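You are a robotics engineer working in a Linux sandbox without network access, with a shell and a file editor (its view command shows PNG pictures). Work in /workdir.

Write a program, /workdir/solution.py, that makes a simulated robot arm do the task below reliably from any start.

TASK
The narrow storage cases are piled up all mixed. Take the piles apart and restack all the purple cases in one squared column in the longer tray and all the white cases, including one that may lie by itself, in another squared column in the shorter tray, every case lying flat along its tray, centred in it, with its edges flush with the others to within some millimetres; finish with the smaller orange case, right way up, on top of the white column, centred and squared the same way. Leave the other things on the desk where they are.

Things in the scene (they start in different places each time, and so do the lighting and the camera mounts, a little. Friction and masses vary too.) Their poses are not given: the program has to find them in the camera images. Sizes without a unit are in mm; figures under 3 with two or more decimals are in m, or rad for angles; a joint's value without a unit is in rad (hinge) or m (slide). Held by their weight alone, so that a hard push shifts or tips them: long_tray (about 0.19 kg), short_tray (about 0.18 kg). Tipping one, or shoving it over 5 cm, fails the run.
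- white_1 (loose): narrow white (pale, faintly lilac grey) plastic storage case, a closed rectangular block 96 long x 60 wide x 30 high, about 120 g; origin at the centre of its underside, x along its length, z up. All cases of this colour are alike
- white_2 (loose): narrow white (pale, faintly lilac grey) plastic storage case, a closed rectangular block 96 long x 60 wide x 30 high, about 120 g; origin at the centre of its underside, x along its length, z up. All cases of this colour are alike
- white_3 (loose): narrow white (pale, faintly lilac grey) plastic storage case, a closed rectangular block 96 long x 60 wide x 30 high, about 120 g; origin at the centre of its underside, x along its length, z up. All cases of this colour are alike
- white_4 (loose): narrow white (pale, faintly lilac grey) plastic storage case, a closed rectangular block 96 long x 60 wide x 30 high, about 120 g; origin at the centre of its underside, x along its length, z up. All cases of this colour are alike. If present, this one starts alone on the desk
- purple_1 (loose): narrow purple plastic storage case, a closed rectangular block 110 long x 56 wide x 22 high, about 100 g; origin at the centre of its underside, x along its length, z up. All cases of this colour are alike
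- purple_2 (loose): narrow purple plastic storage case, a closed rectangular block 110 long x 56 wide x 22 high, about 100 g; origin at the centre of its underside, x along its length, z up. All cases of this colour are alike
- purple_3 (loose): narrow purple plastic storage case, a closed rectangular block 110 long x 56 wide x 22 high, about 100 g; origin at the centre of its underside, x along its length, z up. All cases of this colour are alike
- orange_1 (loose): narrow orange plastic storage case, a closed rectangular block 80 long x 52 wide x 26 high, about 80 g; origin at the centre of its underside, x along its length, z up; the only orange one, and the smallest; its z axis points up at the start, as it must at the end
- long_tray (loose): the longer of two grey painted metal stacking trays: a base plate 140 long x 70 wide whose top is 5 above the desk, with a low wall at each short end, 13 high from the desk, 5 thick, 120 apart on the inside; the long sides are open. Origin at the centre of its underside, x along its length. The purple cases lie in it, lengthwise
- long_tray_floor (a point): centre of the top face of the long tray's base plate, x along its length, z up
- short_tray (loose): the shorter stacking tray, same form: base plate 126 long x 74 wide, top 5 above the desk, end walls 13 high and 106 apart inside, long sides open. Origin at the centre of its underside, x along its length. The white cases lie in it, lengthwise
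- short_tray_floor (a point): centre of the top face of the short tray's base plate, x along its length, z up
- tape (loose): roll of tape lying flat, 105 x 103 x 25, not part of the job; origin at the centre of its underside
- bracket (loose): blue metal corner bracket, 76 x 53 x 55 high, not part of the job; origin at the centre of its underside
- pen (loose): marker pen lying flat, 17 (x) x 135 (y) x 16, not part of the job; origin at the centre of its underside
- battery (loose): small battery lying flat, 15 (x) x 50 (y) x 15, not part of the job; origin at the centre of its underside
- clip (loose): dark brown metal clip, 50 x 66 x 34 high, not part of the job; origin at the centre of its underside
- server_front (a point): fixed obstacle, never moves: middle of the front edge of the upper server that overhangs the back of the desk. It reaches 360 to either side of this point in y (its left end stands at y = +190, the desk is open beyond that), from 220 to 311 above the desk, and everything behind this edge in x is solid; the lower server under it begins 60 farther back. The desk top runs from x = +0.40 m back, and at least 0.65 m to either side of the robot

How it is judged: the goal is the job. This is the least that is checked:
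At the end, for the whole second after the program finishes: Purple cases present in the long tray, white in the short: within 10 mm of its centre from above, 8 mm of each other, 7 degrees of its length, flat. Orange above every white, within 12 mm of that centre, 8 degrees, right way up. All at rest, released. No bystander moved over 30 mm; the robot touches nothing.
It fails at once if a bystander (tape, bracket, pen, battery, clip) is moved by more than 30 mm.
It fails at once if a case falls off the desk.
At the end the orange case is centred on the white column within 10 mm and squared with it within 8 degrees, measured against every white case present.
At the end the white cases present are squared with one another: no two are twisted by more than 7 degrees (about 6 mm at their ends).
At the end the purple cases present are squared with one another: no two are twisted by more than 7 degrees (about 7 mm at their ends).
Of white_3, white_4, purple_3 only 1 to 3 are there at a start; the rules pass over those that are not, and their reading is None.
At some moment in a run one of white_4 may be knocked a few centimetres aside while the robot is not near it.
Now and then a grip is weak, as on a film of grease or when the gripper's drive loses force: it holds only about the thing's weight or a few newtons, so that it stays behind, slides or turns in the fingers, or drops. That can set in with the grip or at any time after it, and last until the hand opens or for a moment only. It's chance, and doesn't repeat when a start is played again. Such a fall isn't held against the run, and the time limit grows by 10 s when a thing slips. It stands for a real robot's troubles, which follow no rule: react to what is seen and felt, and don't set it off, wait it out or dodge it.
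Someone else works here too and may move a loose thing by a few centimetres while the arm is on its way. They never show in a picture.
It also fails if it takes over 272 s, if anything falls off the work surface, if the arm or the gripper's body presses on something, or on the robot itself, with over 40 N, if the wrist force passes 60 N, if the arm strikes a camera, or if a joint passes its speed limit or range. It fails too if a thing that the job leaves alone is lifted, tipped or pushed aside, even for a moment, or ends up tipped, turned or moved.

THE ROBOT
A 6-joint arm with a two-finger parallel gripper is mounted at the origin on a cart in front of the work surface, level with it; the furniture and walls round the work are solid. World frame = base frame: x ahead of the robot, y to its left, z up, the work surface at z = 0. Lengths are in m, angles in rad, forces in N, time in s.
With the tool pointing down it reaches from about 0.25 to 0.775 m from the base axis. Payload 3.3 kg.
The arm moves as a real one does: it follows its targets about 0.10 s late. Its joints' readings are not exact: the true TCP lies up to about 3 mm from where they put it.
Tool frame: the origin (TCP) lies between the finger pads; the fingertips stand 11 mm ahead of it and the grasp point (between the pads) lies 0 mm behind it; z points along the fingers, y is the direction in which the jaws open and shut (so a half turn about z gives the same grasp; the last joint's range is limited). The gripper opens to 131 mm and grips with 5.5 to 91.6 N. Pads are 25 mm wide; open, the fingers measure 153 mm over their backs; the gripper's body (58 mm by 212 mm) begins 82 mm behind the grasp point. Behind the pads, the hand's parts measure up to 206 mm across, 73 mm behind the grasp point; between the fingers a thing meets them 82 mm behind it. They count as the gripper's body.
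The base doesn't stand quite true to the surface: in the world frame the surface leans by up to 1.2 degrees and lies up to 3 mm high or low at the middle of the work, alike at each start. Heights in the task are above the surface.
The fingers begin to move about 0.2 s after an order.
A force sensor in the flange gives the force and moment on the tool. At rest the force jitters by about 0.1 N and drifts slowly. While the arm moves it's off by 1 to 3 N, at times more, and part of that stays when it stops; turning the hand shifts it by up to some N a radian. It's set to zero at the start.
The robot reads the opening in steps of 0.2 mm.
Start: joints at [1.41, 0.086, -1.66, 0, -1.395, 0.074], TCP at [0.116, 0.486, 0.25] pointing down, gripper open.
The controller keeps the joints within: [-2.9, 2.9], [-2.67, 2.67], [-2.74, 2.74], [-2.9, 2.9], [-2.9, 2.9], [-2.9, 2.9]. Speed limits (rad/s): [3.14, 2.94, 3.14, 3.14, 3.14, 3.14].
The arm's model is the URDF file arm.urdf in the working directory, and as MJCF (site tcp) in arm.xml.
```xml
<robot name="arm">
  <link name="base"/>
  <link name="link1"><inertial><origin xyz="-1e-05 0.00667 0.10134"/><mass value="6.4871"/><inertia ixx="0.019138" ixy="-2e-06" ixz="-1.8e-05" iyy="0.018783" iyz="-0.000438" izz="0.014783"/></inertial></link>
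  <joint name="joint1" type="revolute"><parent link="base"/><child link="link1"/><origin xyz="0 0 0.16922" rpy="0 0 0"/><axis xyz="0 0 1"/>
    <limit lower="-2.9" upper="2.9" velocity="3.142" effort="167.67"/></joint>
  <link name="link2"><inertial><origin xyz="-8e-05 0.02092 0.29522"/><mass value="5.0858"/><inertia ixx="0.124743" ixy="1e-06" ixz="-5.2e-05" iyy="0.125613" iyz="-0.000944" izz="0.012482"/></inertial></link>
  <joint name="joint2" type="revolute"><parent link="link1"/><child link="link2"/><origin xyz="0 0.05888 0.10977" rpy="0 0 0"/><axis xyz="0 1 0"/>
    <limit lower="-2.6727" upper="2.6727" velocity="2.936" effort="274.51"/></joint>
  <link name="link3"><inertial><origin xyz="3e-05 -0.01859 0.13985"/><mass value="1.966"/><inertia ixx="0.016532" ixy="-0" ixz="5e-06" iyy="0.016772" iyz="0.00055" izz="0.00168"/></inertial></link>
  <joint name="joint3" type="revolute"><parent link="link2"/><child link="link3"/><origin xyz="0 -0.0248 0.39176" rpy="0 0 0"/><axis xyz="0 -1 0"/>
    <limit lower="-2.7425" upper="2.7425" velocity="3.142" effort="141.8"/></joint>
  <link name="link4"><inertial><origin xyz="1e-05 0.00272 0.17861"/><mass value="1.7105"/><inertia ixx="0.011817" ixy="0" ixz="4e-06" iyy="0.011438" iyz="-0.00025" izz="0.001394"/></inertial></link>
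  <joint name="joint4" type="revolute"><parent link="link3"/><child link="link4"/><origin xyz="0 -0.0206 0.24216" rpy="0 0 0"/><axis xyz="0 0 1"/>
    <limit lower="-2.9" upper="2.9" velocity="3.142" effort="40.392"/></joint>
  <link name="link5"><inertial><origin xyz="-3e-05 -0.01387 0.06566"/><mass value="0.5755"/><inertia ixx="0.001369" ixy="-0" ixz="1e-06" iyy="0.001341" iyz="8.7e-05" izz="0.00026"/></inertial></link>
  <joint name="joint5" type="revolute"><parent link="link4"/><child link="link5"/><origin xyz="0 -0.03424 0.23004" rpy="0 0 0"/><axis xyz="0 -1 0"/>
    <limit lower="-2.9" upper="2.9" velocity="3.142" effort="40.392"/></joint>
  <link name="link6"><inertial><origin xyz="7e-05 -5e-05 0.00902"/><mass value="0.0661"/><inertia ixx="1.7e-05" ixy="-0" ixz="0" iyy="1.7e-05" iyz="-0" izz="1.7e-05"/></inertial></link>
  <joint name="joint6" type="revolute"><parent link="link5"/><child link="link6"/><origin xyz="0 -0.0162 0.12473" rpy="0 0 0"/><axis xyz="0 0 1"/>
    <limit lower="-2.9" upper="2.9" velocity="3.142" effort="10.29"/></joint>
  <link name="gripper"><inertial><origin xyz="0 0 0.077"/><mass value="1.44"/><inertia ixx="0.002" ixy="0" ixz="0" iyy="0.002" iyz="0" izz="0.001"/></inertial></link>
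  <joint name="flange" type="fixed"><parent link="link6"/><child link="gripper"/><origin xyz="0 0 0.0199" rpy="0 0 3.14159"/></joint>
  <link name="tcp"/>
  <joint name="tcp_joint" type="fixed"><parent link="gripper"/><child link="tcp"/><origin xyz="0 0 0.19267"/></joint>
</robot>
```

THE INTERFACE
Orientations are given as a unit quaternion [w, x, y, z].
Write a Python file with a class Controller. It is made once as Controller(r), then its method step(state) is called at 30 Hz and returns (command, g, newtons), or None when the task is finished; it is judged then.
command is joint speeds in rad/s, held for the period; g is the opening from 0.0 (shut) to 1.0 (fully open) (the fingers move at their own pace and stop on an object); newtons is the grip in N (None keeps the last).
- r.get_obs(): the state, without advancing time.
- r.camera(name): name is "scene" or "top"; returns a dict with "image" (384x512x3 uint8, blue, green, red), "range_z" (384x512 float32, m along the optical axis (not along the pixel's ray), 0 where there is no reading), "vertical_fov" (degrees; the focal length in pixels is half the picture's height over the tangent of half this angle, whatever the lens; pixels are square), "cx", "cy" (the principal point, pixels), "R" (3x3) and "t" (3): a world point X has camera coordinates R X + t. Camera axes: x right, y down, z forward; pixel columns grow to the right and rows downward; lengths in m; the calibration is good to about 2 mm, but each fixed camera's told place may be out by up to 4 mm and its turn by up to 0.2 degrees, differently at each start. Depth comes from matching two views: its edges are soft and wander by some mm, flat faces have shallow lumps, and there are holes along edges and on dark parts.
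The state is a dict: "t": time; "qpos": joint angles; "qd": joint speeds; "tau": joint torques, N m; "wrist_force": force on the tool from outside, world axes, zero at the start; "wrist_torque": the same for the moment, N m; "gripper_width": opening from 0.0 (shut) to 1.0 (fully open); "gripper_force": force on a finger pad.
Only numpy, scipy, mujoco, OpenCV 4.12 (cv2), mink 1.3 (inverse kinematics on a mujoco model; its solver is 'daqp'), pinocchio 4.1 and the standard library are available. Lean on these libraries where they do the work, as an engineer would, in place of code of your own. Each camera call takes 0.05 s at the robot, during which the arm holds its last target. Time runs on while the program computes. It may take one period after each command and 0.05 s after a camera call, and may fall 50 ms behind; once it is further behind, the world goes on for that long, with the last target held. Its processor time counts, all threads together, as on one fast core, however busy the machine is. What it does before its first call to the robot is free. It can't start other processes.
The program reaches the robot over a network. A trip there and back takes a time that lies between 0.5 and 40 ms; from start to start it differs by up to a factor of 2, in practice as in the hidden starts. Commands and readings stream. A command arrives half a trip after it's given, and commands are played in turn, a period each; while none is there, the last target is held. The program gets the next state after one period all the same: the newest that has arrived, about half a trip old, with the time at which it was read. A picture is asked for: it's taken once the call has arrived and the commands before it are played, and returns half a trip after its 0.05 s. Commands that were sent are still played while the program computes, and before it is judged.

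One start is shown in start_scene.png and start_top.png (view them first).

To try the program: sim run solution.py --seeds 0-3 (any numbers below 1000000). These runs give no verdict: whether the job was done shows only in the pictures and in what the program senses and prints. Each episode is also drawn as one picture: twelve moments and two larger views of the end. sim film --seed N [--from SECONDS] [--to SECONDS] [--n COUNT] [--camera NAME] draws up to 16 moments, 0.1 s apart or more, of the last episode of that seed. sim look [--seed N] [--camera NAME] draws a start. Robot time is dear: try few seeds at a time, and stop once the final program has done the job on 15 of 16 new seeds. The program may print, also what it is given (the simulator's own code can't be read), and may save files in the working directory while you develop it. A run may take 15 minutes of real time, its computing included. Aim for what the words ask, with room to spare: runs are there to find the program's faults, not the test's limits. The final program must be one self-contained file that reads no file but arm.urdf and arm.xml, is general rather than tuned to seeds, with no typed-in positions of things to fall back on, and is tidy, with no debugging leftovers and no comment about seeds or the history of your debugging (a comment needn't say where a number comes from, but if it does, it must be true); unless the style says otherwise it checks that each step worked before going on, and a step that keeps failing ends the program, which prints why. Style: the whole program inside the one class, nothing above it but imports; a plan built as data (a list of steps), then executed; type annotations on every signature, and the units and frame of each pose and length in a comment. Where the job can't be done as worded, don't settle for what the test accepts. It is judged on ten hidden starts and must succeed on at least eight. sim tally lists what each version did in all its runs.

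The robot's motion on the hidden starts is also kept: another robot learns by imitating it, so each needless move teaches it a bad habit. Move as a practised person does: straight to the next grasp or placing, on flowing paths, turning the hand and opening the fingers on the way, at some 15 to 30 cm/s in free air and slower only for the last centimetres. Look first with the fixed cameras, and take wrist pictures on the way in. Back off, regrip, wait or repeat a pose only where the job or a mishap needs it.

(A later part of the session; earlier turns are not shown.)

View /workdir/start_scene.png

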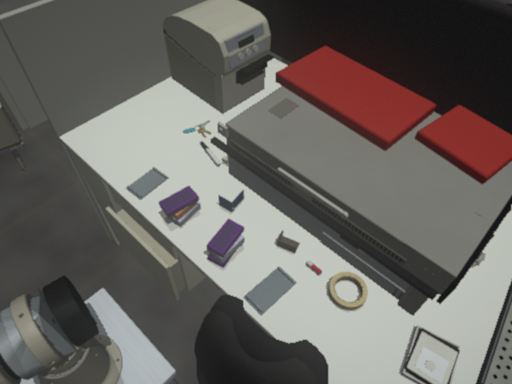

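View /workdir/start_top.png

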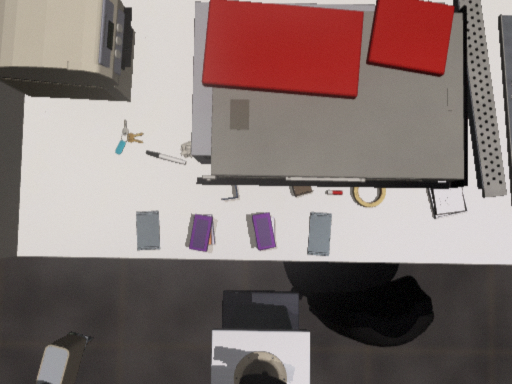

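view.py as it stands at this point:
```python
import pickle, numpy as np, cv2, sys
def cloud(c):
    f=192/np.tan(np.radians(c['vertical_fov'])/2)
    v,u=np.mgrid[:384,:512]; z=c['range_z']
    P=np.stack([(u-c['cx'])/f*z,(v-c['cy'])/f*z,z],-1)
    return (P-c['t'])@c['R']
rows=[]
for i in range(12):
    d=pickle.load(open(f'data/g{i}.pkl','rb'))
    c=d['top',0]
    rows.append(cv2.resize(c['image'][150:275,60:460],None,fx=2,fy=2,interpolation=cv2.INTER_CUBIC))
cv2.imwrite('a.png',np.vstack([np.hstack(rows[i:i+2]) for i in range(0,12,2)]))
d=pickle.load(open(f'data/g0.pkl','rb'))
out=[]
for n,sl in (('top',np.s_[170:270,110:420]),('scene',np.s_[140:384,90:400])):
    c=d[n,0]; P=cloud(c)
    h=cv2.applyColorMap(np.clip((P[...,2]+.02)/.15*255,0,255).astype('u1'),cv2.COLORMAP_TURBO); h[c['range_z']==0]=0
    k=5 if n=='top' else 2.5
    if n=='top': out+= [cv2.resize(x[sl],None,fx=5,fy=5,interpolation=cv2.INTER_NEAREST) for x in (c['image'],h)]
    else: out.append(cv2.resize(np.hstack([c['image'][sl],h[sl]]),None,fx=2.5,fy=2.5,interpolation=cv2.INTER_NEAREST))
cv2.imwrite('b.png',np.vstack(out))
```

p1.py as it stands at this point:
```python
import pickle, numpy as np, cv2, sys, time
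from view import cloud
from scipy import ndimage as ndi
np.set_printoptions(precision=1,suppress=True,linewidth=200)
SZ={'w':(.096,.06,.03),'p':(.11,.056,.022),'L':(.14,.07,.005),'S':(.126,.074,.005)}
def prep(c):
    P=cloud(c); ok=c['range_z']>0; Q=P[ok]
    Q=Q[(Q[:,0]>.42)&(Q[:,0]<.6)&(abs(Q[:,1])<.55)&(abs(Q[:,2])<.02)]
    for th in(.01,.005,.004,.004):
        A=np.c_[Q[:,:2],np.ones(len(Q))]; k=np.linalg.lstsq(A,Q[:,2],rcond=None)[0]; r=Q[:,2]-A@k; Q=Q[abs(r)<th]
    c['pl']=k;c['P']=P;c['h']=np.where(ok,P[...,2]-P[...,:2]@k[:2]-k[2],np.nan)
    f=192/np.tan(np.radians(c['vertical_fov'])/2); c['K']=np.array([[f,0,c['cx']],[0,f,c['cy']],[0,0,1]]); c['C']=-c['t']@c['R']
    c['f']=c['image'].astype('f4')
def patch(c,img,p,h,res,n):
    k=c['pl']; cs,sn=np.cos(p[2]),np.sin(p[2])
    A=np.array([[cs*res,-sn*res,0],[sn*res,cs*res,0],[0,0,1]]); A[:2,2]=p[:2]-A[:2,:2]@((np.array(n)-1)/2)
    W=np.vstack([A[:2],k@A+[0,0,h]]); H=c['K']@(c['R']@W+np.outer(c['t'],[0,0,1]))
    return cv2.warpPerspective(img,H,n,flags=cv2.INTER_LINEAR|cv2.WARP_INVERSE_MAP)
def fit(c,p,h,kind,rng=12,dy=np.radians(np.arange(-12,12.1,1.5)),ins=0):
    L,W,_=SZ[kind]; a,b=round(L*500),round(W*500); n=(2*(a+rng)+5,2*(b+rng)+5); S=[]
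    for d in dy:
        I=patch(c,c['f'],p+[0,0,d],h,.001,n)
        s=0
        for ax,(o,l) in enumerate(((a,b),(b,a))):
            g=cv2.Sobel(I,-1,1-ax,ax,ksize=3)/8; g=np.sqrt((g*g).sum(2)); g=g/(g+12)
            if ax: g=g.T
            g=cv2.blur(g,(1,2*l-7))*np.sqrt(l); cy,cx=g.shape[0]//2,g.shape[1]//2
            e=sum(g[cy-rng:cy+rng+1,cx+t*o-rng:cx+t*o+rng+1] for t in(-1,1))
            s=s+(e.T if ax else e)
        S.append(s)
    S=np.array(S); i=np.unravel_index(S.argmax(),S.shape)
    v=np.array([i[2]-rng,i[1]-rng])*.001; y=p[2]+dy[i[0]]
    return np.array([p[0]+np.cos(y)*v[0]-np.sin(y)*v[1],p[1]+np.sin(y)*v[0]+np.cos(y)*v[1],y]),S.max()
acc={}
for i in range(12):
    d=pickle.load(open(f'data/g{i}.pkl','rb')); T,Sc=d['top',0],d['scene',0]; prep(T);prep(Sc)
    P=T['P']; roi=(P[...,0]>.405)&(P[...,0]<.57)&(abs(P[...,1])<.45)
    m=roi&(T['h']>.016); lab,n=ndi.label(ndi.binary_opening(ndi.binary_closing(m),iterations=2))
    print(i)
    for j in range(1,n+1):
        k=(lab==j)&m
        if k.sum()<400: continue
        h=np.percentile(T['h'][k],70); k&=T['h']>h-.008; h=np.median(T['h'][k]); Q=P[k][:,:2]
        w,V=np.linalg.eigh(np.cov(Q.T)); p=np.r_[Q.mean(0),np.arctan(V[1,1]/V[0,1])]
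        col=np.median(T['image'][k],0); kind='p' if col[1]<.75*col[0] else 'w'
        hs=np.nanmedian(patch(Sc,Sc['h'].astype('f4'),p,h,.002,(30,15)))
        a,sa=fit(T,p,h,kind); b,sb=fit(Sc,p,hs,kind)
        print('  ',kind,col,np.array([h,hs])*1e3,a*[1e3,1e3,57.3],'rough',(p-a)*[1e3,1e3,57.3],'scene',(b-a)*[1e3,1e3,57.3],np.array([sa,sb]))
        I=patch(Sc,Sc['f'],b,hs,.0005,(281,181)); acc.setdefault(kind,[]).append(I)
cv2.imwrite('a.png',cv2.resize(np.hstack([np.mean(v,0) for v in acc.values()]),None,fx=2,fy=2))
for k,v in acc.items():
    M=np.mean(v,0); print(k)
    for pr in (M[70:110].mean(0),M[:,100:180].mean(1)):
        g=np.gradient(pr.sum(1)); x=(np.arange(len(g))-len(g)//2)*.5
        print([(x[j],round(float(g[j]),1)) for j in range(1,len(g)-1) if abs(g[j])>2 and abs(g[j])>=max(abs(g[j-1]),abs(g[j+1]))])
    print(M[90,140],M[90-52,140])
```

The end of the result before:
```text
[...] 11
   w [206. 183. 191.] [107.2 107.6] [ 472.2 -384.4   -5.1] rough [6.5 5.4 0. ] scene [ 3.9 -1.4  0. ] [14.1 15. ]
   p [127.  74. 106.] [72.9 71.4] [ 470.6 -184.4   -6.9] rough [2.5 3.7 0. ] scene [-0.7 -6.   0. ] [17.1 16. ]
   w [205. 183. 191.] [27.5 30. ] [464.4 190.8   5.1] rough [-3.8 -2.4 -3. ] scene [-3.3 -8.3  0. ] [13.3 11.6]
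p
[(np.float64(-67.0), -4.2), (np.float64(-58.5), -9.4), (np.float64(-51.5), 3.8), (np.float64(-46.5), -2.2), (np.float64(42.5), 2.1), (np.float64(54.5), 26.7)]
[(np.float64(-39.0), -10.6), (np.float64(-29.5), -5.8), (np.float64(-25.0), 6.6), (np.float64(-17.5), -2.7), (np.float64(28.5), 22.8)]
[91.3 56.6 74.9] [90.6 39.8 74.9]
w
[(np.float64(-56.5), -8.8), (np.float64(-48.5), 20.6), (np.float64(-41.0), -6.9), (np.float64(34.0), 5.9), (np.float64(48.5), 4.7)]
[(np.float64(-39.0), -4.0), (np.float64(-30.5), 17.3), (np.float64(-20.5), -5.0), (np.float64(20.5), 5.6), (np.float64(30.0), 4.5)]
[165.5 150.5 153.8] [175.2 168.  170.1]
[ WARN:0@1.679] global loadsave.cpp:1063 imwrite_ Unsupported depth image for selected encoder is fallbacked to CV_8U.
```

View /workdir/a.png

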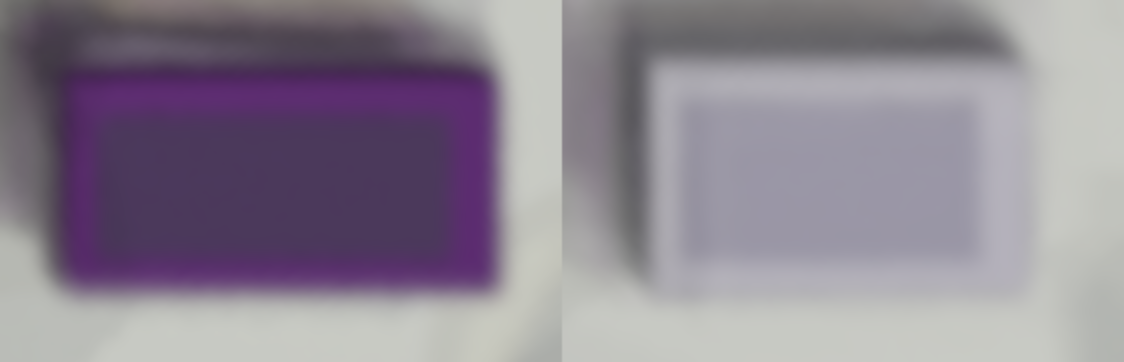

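```bash
cd /workdir; sed -i "s/I=patch(Sc,Sc\['f'\],b,hs,.0005,(281,181))/I=patch(T,T['f'],a,h,.0005,(281,181))/" p1.py; cat >> p1.py <<'E'
al=acc['w']+acc['p']; al+= [al[0]*0]*(-len(al)%6)
cv2.imwrite('b.png',np.vstack([np.hstack(al[i:i+6]) for i in range(0,len(al),6)]).astype('u1'))
for k,v in acc.items():
  for I in v:
    pr=I[65:115].mean(0); pr=pr[:,1] if k=='w' else pr[:,2]+pr[:,0]-2*pr[:,1]
    g=np.gradient(cv2.GaussianBlur(pr[None],(0,0),2)[0]); x=(np.arange(len(g))-140)*.5; L=SZ[k][0]*500
    m1=(x>-L+3)&(x<-L+18); m2=m1[::-1]
    print(k,x[m1][g[m1].argmin()],x[m2][g[m2].argmax()],end=' | ')
E
python p1.py | tail -9
```

View /workdir/b.png

```text
p
[(np.float64(-56.0), -26.1), (np.float64(-48.5), -2.4), (np.float64(-47.0), -2.1), (np.float64(41.5), 2.8), (np.float64(56.5), 25.0)]
[(np.float64(-40.5), -5.2), (np.float64(-38.5), -5.4), (np.float64(-35.5), -5.0), (np.float64(-34.0), -5.4), (np.float64(-27.5), -12.0), (np.float64(-19.0), -3.6), (np.float64(19.5), 3.9), (np.float64(29.0), 10.3), (np.float64(32.0), 9.6), (np.float64(38.0), -2.6)]
[103.   59.   85.8] [123.3  70.4 111.2]
w
[(np.float64(-62.5), -2.7), (np.float64(-54.5), -9.4), (np.float64(-48.0), 10.9), (np.float64(-40.0), -2.7), (np.float64(34.0), 3.5), (np.float64(44.5), -6.7), (np.float64(48.5), -8.0), (np.float64(54.5), 5.6), (np.float64(61.0), 7.4)]
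[(np.float64(-44.0), -5.2), (np.float64(-43.0), -5.2), (np.float64(-35.0), -7.4), (np.float64(-30.0), 19.8), (np.float64(-21.5), -4.7), (np.float64(19.5), 4.5), (np.float64(27.5), -9.2), (np.float64(38.5), 8.1)]
[189.4 173.4 182. ] [198.4 192.  198. ]
p -48.0 40.0 | p -47.0 41.5 | p -47.0 41.5 | p -47.5 40.5 | p -47.0 41.0 | p -45.5 43.0 | p -47.5 40.0 | p -49.5 39.5 | p -47.0 41.5 | p -46.5 41.5 | p -46.5 42.0 | p -47.0 41.0 | p -48.5 40.0 | p -48.5 40.0 | w -41.5 32.0 | w -42.0 31.5 | w -38.0 35.5 | w -37.5 36.0 | w -38.0 35.0 | w -30.5 33.5 | w -40.0 36.0 | w -42.0 34.0 | w -40.0 33.5 | w -42.0 32.5 | w -39.5 34.5 | w -41.0 32.5 | w -43.0 34.0 | w -30.5 30.5 | w -37.0 37.0 | w -42.0 32.5 | w -38.5 35.5 | w -41.0 32.5 | w -39.5 35.5 | w -43.5 33.0 | 
[ WARN:0@1.633] global loadsave.cpp:1063 imwrite_ Unsupported depth image for selected encoder is fallbacked to CV_8U.
```

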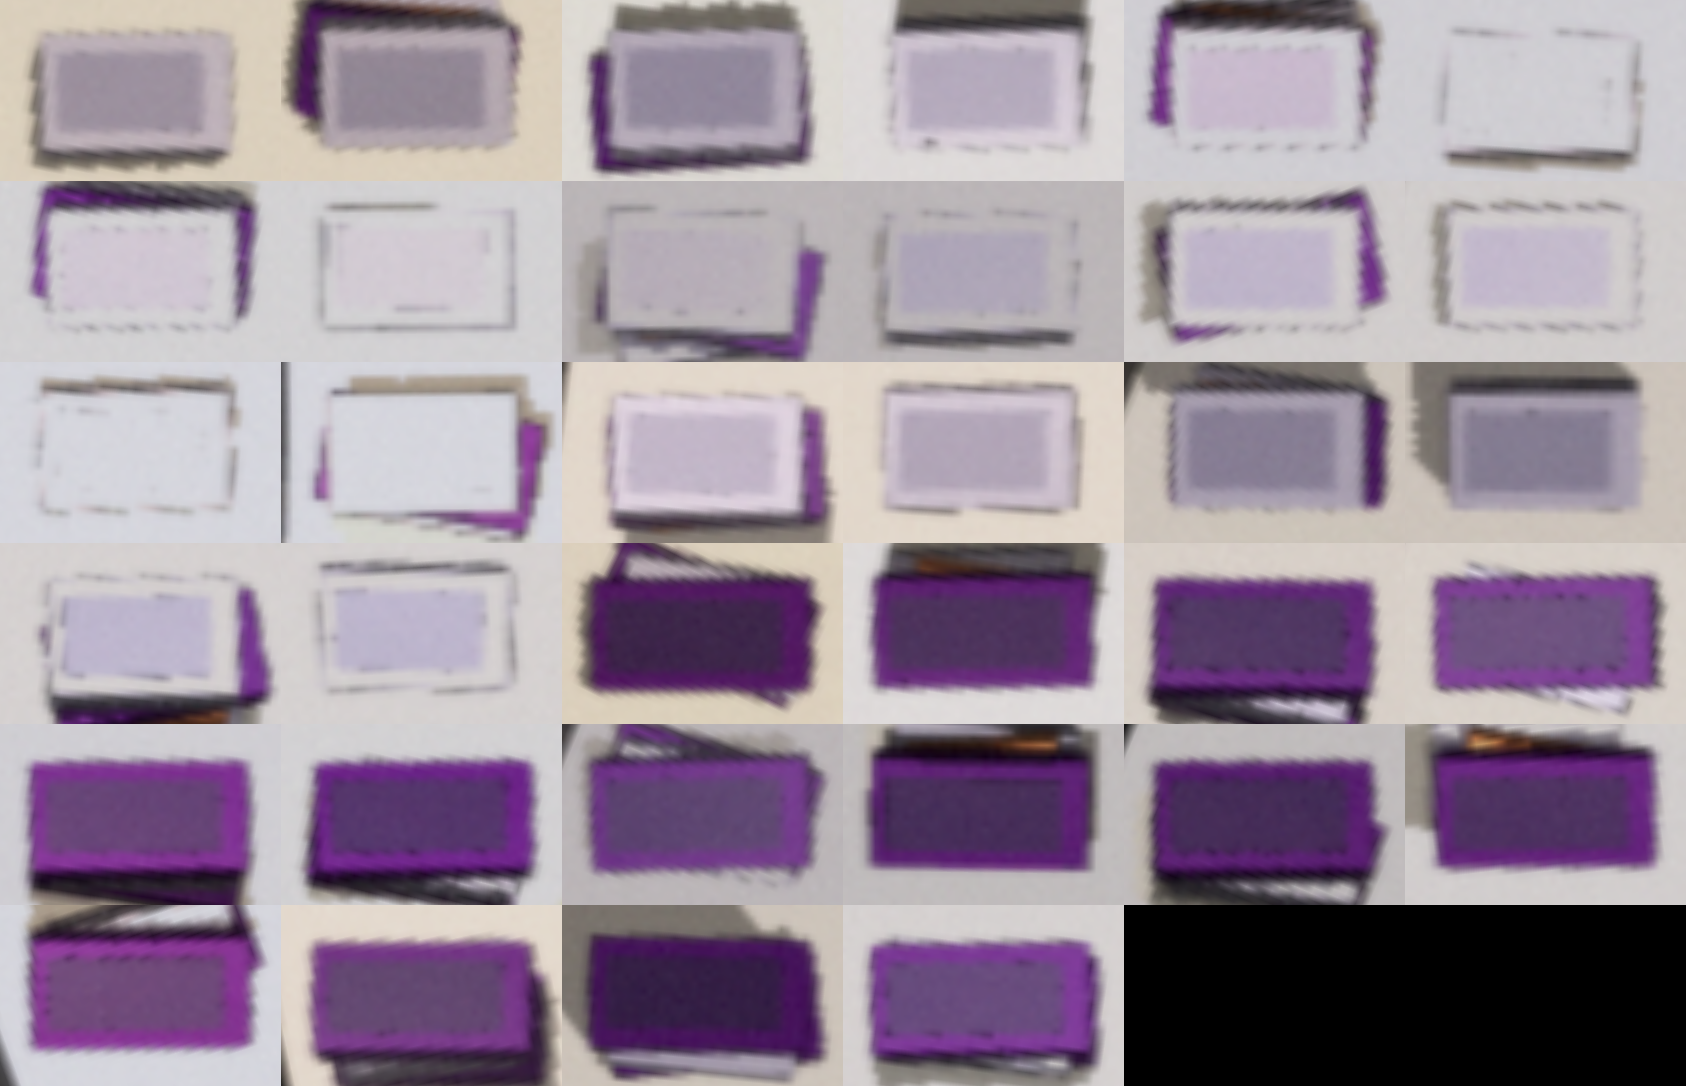

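```bash
cd /workdir; cat > probe.py <<'E'
import numpy as np, pickle, mujoco, mink, time
from scipy.spatial.transform import Rotation as Ro
class Controller:
    def __init__(s, r):
        s.r=r; s.m=mujoco.MjModel.from_xml_path('arm.xml'); s.c=mink.Configuration(s.m); s.t=mink.FrameTask('tcp','site',1.,.3)
        s.g=s.run(); s.log=[]; s.pics=[]; s.o=1.; s.q=None
    def cmd(s,p):
        R=Ro.from_euler('z',p[3]).as_matrix()@s.R0
        s.t.set_target(mink.SE3.from_rotation_and_translation(mink.SO3.from_matrix(R),p[:3]))
        q=s.c.q
        for _ in range(2): s.c.integrate_inplace(mink.solve_ik(s.c,[s.t],1/30,'daqp',1e-6),1/30)
        s.p=p; return (s.c.q-q)*30,s.o,15.
    def go(s,p,T):
        a=s.p; p=np.array(p,float)
        for u in np.linspace(0,1,int(T*30)+1)[1:]: yield s.cmd(a+(p-a)*(3*u*u-2*u**3))
    def pic(s): s.pics.append((s.st,s.r.camera('top'),s.r.camera('scene')))
    def run(s):
        s.c.update(s.st['qpos']); T=s.c.get_transform_frame_to_world('tcp','site'); R=T.rotation().as_matrix(); print(R)
        y=np.arctan2(R[1,0],R[0,0]); y=(y+np.pi/2)%np.pi-np.pi/2
        s.R0=np.round(Ro.from_euler('z',-y).as_matrix()@R); print(y,s.R0); s.p=np.r_[T.translation(),y]
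        s.o=.7; a=np.radians(14.2)
        yield from s.go([.472,.379,.15,a],2); s.pic()
        yield from s.go([.472,.379,.096,a],.7); yield from s.go(s.p,.3); s.pic()
        s.o=0; yield from s.go(s.p,1); s.pic()
        yield from s.go([.472,.379,.14,a],.5)
        yield from s.go([.475,.18,.14,0],1); s.pic()
        yield from s.go([.477,-.19,.10,-.21],1.8); s.pic()
        yield from s.go([.477,-.19,.056,-.21],.7); f0=s.st['wrist_force'][2]
        while s.st['wrist_force'][2]-f0<4 and s.p[2]>.04: yield s.cmd(s.p-[0,0,.0005,0])
        yield from s.go(s.p,.4); s.pic()
        s.o=.7; yield from s.go(s.p,.8)
        yield from s.go(s.p+[0,0,.06,0],.6); s.pic()
        pickle.dump((s.log,s.pics),open('data/probe.pkl','wb'))
    def step(s, st):
        s.st=st; t=time.process_time(); c=next(s.g,None); s.log.append((st,s.c.q,s.o,time.process_time()-t)); return c
E
sim run probe.py --seeds 1; cat > v4.py <<'E'
import pickle, numpy as np, cv2, mujoco
from view import cloud
np.set_printoptions(precision=1,suppress=True,linewidth=200)
log,pics=pickle.load(open('data/probe.pkl','rb'))
m=mujoco.MjModel.from_xml_path('arm.xml');d=mujoco.MjData(m)
def fk(q): d.qpos[:]=q; mujoco.mj_kinematics(m,d); return d.site_xpos[0]*1e3
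for i,(st,q,o,c) in enumerate(log):
    if i%6==0 or 86<i<112 or 238<i<290 and i%2: print(i,round(st['t'],3),fk(q),fk(st['qpos'])-fk(q),st['wrist_force'],o,round(st['gripper_width']*131,1),round(st['gripper_force'],1),round(c*1e3,1))
cv2.imwrite('a.png',np.vstack([cv2.resize(np.hstack([t['image'][130:330,90:420],s['image'][110:310,60:390]]),None,fx=2.3,fy=2.3,interpolation=cv2.INTER_CUBIC) for _,t,s in [pics[i] for i in(0,2,3,5)]]))
E
python v4.py
```

View /workdir/a.png

```text
seed 1: ran (12.47 s)
  peaks (forces smoothed over 0.04 s; joint_speed as a share of its limit): {'wrist_N': 29.53, 'joint_speed': 0.21}
  printed:
    [[ 2.32665961e-01  9.72556679e-01 -2.36301045e-04]
     [ 9.72556297e-01 -2.32666079e-01 -8.63460393e-04]
     [-8.94743410e-04 -2.89182271e-05 -9.99999599e-01]]
    1.3359782545000751 [[ 1. -0. -0.]
     [ 0. -1.  0.]
     [-0. -0. -1.]]
seed 1 drawn, picture: /workdir/pics/film_13_1.png
1 run
0 0.0 [116.5 486.  249. ] [-0.3  0.1  0.1] [0. 0. 0.] 0.7 130.9 0.0 0.0
6 0.192 [129.6 482.  245.3] [-12.    3.7   3.7] [-1.   0.8 -0.2] 0.7 130.9 0.0 0.3
12 0.392 [159.1 473.2 237.1] [-22.8   7.3   7. ] [-1.7  0.2  0.8] 0.7 99.0 0.0 0.0
18 0.592 [200.7 460.7 225.6] [-30.3   9.5  11.6] [-1.6  0.2  0.2] 0.7 91.9 0.0 0.0
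24 0.792 [250.1 445.8 211.8] [-35.4  11.1  13.7] [-2.2 -0.2  0.1] 0.7 91.6 0.0 0.0
30 0.992 [303.  429.9 197.1] [-38.7   9.2  11.6] [-2.4 -1.1 -0.2] 0.7 91.6 0.0 0.0
36 1.192 [355.3 414.1 182.5] [-38.    8.9  11.3] [-4.2 -0.8 -0.6] 0.7 91.6 0.0 0.0
42 1.392 [402.5 399.9 169.4] [-34.2   7.7  10.2] [-3.1 -0.5 -0. ] 0.7 91.6 0.0 0.0
48 1.592 [440.5 388.5 158.8] [-27.2   5.6   8.2] [-5.8  1.1 -1.2] 0.7 91.6 0.0 1.0
54 1.792 [465.  381.1 151.9] [-16.6   3.3   5.3] [-7.   0.7  0.4] 0.7 91.6 0.0 0.7
60 1.992 [472.  379.  149.6] [-3.2  0.6  1.5] [-5.6 -0.1  0.2] 0.7 91.6 0.0 15.7
66 2.317 [472. 379. 136.] [ 1.4  1.2 13.7] [-6.3  0.1  0.8] 0.7 91.6 0.0 0.8
72 2.517 [472.  379.  113.5] [ 1.6  1.4 18.5] [-6.4 -0.1  1.5] 0.7 91.6 0.0 0.0
78 2.717 [472.  379.   97.4] [ 0.1  0.1 10. ] [-5.8 -0.4 -0.1] 0.7 91.6 0.0 0.0
84 2.917 [472. 379.  96.] [-0.1 -0.1 -0.2] [-6.5 -0.3 -0.4] 0.7 91.6 0.0 0.0
87 3.017 [472. 379.  96.] [ 0.   0.  -0.2] [-6.3 -0.   0.4] 0.7 91.6 0.0 0.0
88 3.05 [472. 379.  96.] [ 0.   0.  -0.3] [-6.4 -0.4  0.3] 0.7 91.6 0.0 0.0
89 3.083 [472. 379.  96.] [ 0.1  0.  -0.3] [-6.2 -0.5  0.3] 0.7 91.6 0.0 0.0
90 3.117 [472. 379.  96.] [ 0.1  0.  -0.2] [-6.3 -0.2  0.5] 0 91.6 0.0 11.2
91 3.283 [472. 379.  96.] [ 0.   0.  -0.3] [-6.4 -0.1  0.4] 0 91.6 0.0 0.0
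92 3.317 [472. 379.  96.] [ 0.1  0.  -0.2] [-6.5 -0.   0.4] 0 91.6 0.0 0.4
93 3.35 [472. 379.  96.] [ 0.1  0.  -0.2] [-6.5 -0.8  0.7] 0 91.6 0.0 0.0
94 3.383 [472. 379.  96.] [ 0.1  0.  -0.2] [-6.3 -0.3  0.1] 0 91.6 0.0 0.0
95 3.417 [472. 379.  96.] [ 0.1  0.  -0.2] [-6.2  0.1  0.4] 0 91.6 0.0 0.0
96 3.45 [472. 379.  96.] [ 0.   0.  -0.2] [-6.7  0.2  0.3] 0 91.6 0.0 0.0
97 3.483 [472. 379.  96.] [ 0.1  0.  -0.3] [-6.3 -0.1  0.4] 0 90.7 0.0 0.0
98 3.517 [472. 379.  96.] [ 0.   0.  -0.3] [-6.5 -0.2  0.3] 0 86.6 0.0 1.1
99 3.55 [472. 379.  96.] [ 0.   0.  -0.3] [-6.2 -0.   0.6] 0 80.6 0.0 0.0
100 3.583 [472. 379.  96.] [ 0.1  0.  -0.2] [-6.7 -0.3  0.1] 0 73.7 0.0 0.3
101 3.617 [472. 379.  96.] [ 0.   0.  -0.2] [-6.2 -1.1  0.1] 0 66.4 0.0 0.0
102 3.65 [472. 379.  96.] [ 0.1  0.  -0.3] [-7.7  1.9  0. ] 0 59.9 15.0 0.0
103 3.683 [472. 379.  96.] [ 0.1  0.  -0.2] [-6.2 -0.4  0.4] 0 59.9 15.0 0.0
104 3.717 [472. 379.  96.] [ 0.1  0.  -0.2] [-6.7 -0.5  0.5] 0 59.9 15.0 0.0
105 3.75 [472. 379.  96.] [ 0.1  0.  -0.3] [-6.2 -0.3  0.3] 0 59.9 15.0 0.0
106 3.783 [472. 379.  96.] [ 0.1  0.  -0.3] [-6.7 -0.3  0.4] 0 59.9 15.0 0.0
107 3.817 [472. 379.  96.] [ 0.   0.  -0.3] [-6.  -0.4  0.2] 0 59.9 15.0 0.0
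108 3.85 [472. 379.  96.] [ 0.1  0.  -0.2] [-6.4 -0.   0.5] 0 59.9 15.0 1.3
109 3.883 [472. 379.  96.] [ 0.1  0.  -0.2] [-6.1 -0.2  0.4] 0 59.9 15.0 0.0
110 3.917 [472. 379.  96.] [ 0.1  0.  -0.2] [-6.5  0.1  0.6] 0 59.9 15.0 0.0
111 3.95 [472. 379.  96.] [ 0.1  0.  -0.2] [-6.4 -0.4  0.5] 0 59.9 15.0 0.8
114 4.05 [472. 379.  96.] [ 0.1  0.  -0.2] [-6.8 -0.2  0.2] 0 59.9 15.0 0.8
120 4.25 [472.  379.   96.6] [ 0.   0.  -0.8] [-6.6 -0.3  0.2] 0 59.9 15.0 14.6
126 4.575 [472.  379.  115.8] [  0.1   0.1 -17.2] [-4.8  0.1 -2. ] 0 59.9 15.0 1.1
132 4.775 [472.  379.  137.9] [  0.1   0.  -14.6] [-5.7 -0.3 -0.1] 0 59.9 15.0 0.0
138 4.975 [472.1 369.3 140. ] [ 1.1 10.6  1.9] [-5.7 -0.7  0. ] 0 59.9 15.0 0.8
144 5.175 [472.8 327.4 140. ] [-0.6 33.4  1.2] [-6.7  0.3 -1. ] 0 59.9 15.0 0.0
150 5.375 [473.6 269.6 140. ] [-1.2 42.   1. ] [-6.9  0.2 -2.6] 0 59.9 15.0 0.0
156 5.575 [474.5 214.9 140. ] [-1.2 37.7  1.5] [-5.6  0.1 -0.7] 0 59.9 15.0 0.7
162 5.775 [475.  182.5 140. ] [-1.  19.8  1.7] [-7.4  0.5 -1.3] 0 59.9 15.0 0.0
168 6.108 [475.  174.2 139.4] [0.5 5.6 1.9] [-7.9  0.9 -0.8] 0 59.9 15.0 0.8
174 6.308 [475.2 146.6 136.4] [ 0.1 22.3  2.1] [-7.2  1.6 -1.3] 0 59.9 15.0 0.0
180 6.508 [475.4 101.8 131.5] [-0.1 33.1  3.7] [-6.7  0.9 -0.7] 0 59.9 15.0 0.0
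186 6.708 [475.7  45.8 125.5] [-0.1 40.4  4.7] [-9.4 -0.6  1. ] 0 59.9 15.0 0.0
192 6.908 [476.1 -15.3 118.9] [-0.2 43.4  5.1] [-8.8  1.1 -1.7] 0 59.9 15.0 0.0
198 7.108 [476.4 -75.3 112.4] [ 0.2 42.1  7.6] [-8.1  3.3  0.5] 0 59.9 15.0 0.0
204 7.308 [ 476.7 -128.3  106.7] [-3.1 36.6  4.7] [-9.   0.3 -0.2] 0 59.9 15.0 0.0
210 7.508 [ 476.9 -168.   102.4] [-2.8 26.7  3.8] [-8.3 -0.4  0.1] 0 59.9 15.0 0.0
216 7.708 [ 477.  -188.5  100.2] [-2.7 12.4  2.1] [-7.9  0.8 -0.6] 0 59.9 15.0 0.0
222 8.033 [ 477.  -190.    95.8] [-0.4 -0.2  4.6] [-8.2  1.2 -0.5] 0 59.9 15.0 0.0
228 8.233 [ 477.  -190.    79.6] [ 3.2 -1.4 15.4] [-8.   2.3 -0.4] 0 59.9 15.0 0.6
234 8.433 [ 477.  -190.    62.3] [ 1.  -0.7 12.6] [-8.   1.9 -1.4] 0 59.9 15.0 1.0
239 8.6 [ 477. -190.   56.] [ 0.  -0.4  4.6] [-8.7  2.5 -1.6] 0 59.9 15.0 0.0
240 8.633 [ 477.  -190.    55.5] [-0.  -0.4  3.3] [-8.6  2.  -0.8] 0 59.9 15.0 0.7
241 8.667 [ 477. -190.   55.] [-0.1 -0.3  2.4] [-8.7  1.6 -1.4] 0 59.9 15.0 0.0
243 8.733 [ 477. -190.   54.] [-0.1 -0.3  1.9] [-7.9  1.4 -1.3] 0 59.9 15.0 0.0
245 8.8 [ 477. -190.   53.] [ 0.3 -0.4  2.4] [-8.4  1.6 -0.9] 0 59.9 15.0 0.0
246 8.833 [ 477.  -190.    52.5] [ 0.5 -0.5  2.6] [-8.4  1.5 -0.1] 0 59.9 15.0 0.0
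247 8.867 [ 477. -190.   52.] [ 0.6 -0.6  2.9] [-8.7  1.4  0.1] 0 59.9 15.0 0.0
249 8.933 [ 477. -190.   51.] [ 0.7 -0.6  3.1] [-8.7  1.4 -0.8] 0 59.9 15.0 0.0
251 9.0 [ 477. -190.   50.] [ 0.6 -0.6  3. ] [-8.3  1.4 -0.6] 0 59.9 15.0 0.0
252 9.033 [ 477.  -190.    49.5] [ 0.5 -0.5  2.9] [-7.9  1.  -1. ] 0 59.9 15.0 1.1
253 9.067 [ 477. -190.   49.] [ 0.5 -0.5  2.8] [-8.5  1.9  1. ] 0 59.9 15.0 0.3
255 9.133 [ 477. -190.   49.] [ 0.5 -0.5  2.7] [-11.6   4.3  27.7] 0 59.9 15.0 0.0
257 9.2 [ 477. -190.   49.] [ 0.6 -0.6  2.7] [-13.    4.5  28.8] 0 59.9 15.0 1.2
258 9.233 [ 477. -190.   49.] [ 0.6 -0.6  2.7] [-13.2   4.5  29.3] 0 59.9 15.0 0.3
259 9.267 [ 477. -190.   49.] [ 0.6 -0.6  2.7] [-13.    4.2  29.1] 0 59.9 15.0 0.0
261 9.333 [ 477. -190.   49.] [ 0.6 -0.6  2.7] [-13.4   3.9  29.2] 0 59.9 15.0 0.0
263 9.4 [ 477. -190.   49.] [ 0.6 -0.6  2.7] [-13.4   3.7  29. ] 0 59.9 15.0 0.0
264 9.433 [ 477. -190.   49.] [ 0.6 -0.6  2.6] [-13.3   3.9  29.1] 0 59.9 15.0 0.0
265 9.467 [ 477. -190.   49.] [ 0.6 -0.6  2.7] [-13.3   3.9  29.3] 0 59.9 15.0 0.0
267 9.667 [ 477. -190.   49.] [ 0.6 -0.6  2.6] [-13.5   4.   29.1] 0.7 59.9 15.0 0.8
269 9.733 [ 477. -190.   49.] [ 0.6 -0.6  2.7] [-13.6   3.9  29.3] 0.7 59.9 15.0 0.0
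270 9.767 [ 477. -190.   49.] [ 0.6 -0.6  2.6] [-13.3   3.8  29.3] 0.7 59.9 15.0 0.0
271 9.8 [ 477. -190.   49.] [ 0.6 -0.6  2.7] [-13.8   3.8  29.3] 0.7 59.9 15.0 0.0
273 9.867 [ 477. -190.   49.] [ 0.7 -0.6  2.3] [-9.7  2.4 -0.7] 0.7 60.6 0.0 1.4
275 9.933 [ 477. -190.   49.] [ 1.1 -0.7  1.4] [-7.5  1.6  0.8] 0.7 71.0 0.0 1.2
276 9.967 [ 477. -190.   49.] [ 0.8 -0.6  1. ] [-8.5  0.9 -0.6] 0.7 77.9 0.0 0.9
277 10.0 [ 477. -190.   49.] [ 0.6 -0.6  0.6] [-8.3  1.3 -0.7] 0.7 84.5 0.0 0.0
279 10.067 [ 477. -190.   49.] [ 0.3 -0.5  0.3] [-8.   1.5 -0.3] 0.7 90.0 0.0 0.0
281 10.133 [ 477. -190.   49.] [ 0.3 -0.5  0.2] [-8.3  1.2  0.2] 0.7 91.2 0.0 0.0
282 10.167 [ 477. -190.   49.] [ 0.3 -0.5  0.2] [-8.1  1.2  0.5] 0.7 91.4 0.0 0.0
283 10.2 [ 477. -190.   49.] [ 0.3 -0.5  0.3] [-7.8  0.9  0.3] 0.7 91.6 0.0 0.0
285 10.267 [ 477. -190.   49.] [ 0.3 -0.5  0.3] [-7.8  1.3 -0.2] 0.7 91.6 0.0 0.0
287 10.333 [ 477. -190.   49.] [ 0.3 -0.5  0.2] [-8.   1.3 -0.1] 0.7 91.6 0.0 0.0
288 10.367 [ 477. -190.   49.] [ 0.3 -0.5  0.2] [-8.2  1.2 -0.1] 0.7 91.6 0.0 0.7
289 10.4 [ 477. -190.   49.] [ 0.3 -0.5  0.3] [-7.9  1.5  0.1] 0.7 91.6 0.0 0.0
294 10.567 [ 477.  -190.    60.3] [  0.3  -0.5 -11.1] [-8.   1.2 -0. ] 0.7 91.6 0.0 0.0
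300 10.767 [ 477.  -190.    88.8] [ -3.8   0.8 -25.7] [-9.4  2.  -1.7] 0.7 91.6 0.0 0.0
306 10.967 [ 477.  -190.   108.5] [  0.1  -0.4 -11.8] [-8.   2.   1.8] 0.7 91.6 0.0 0.0
```

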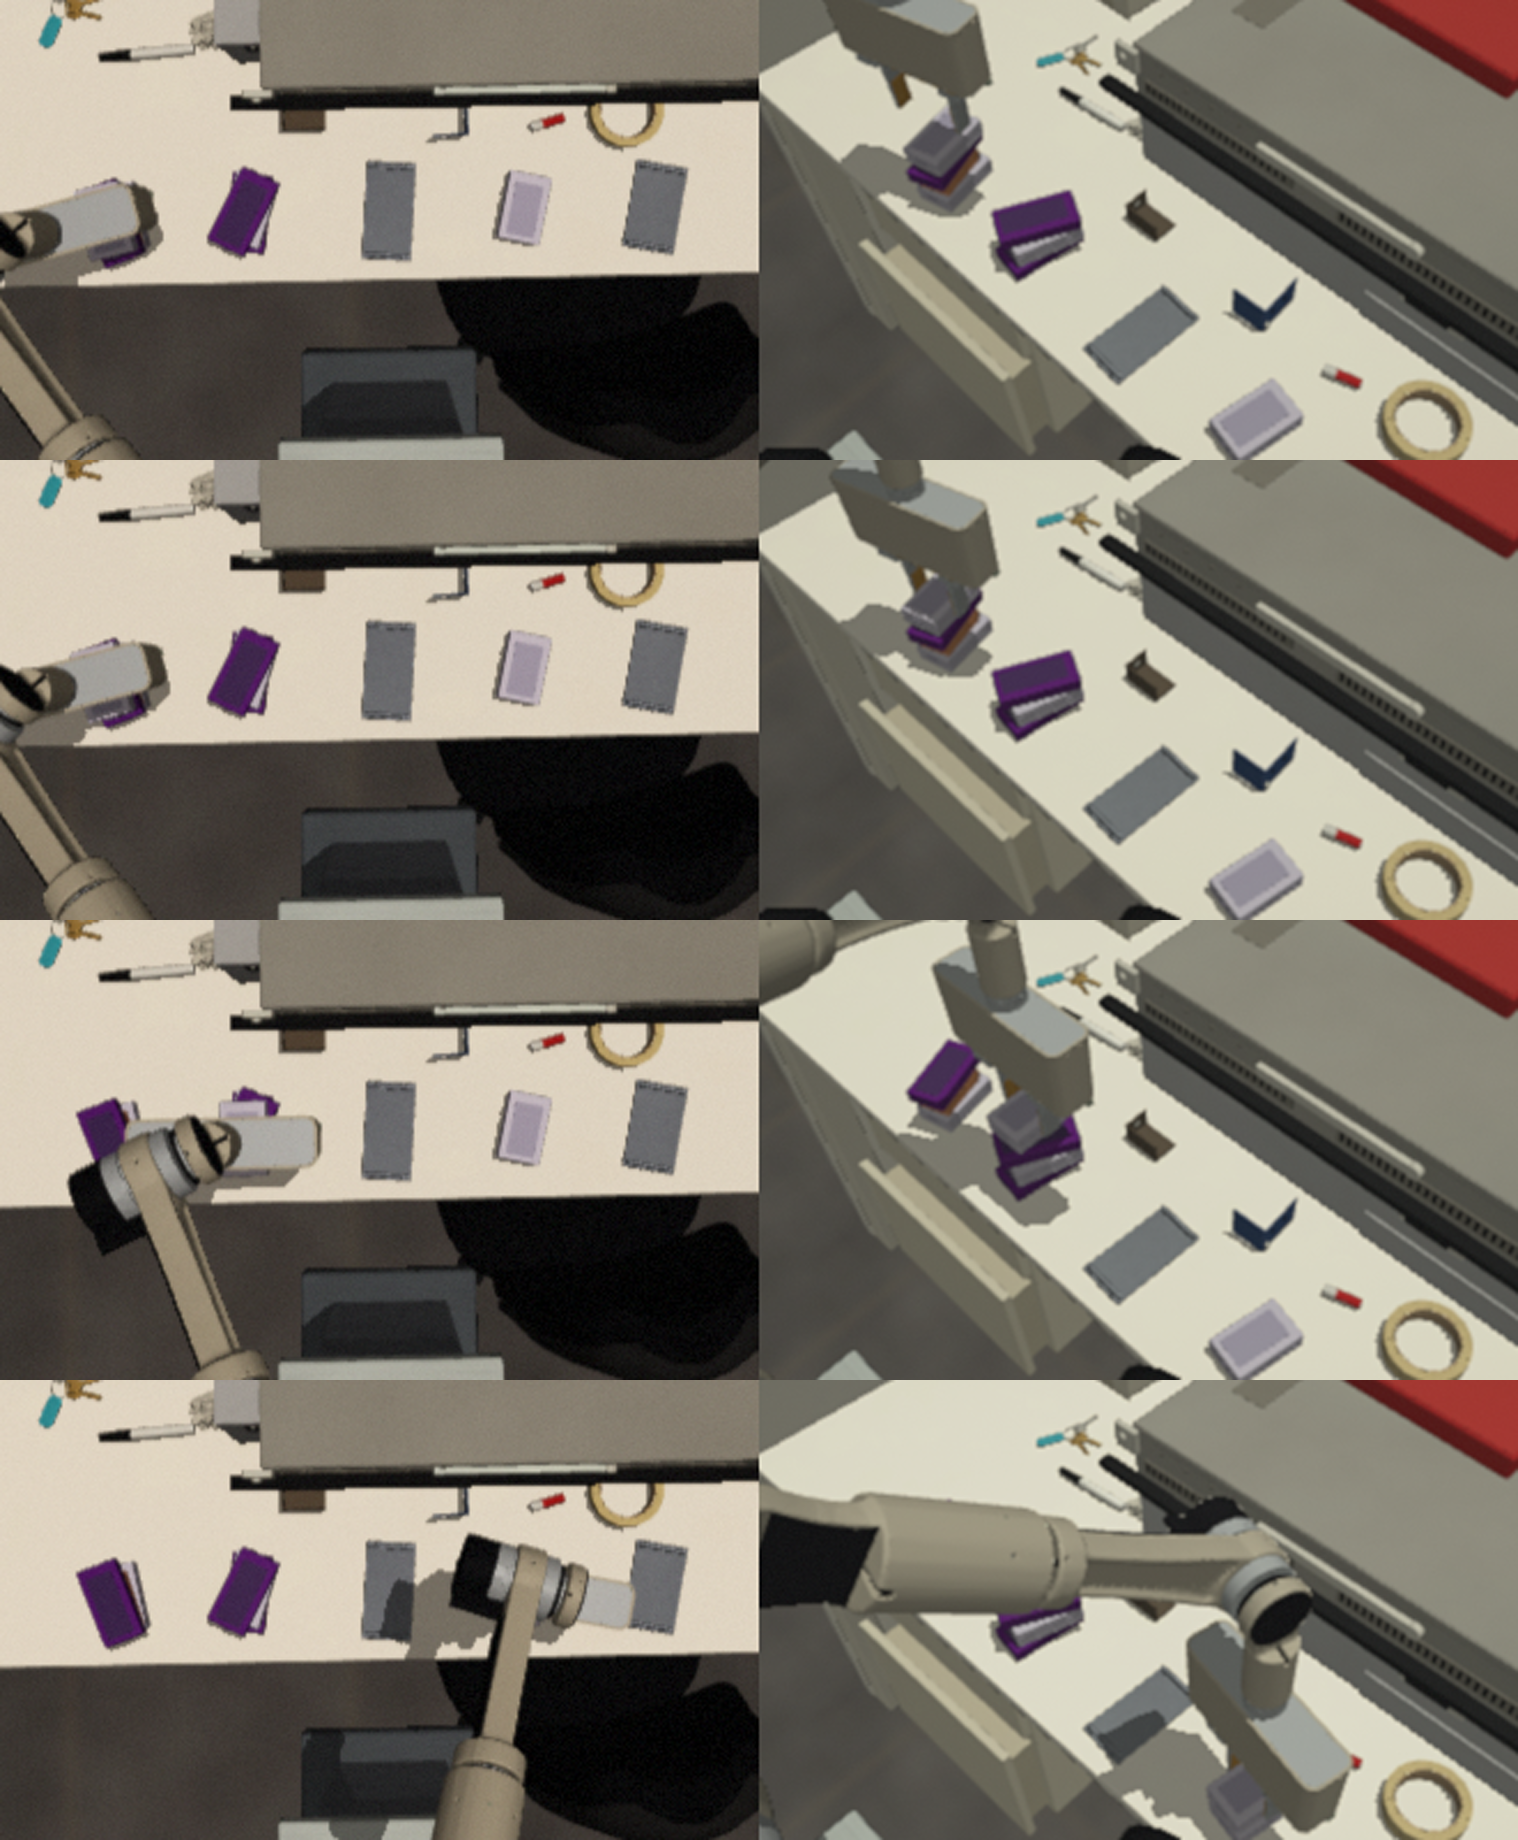

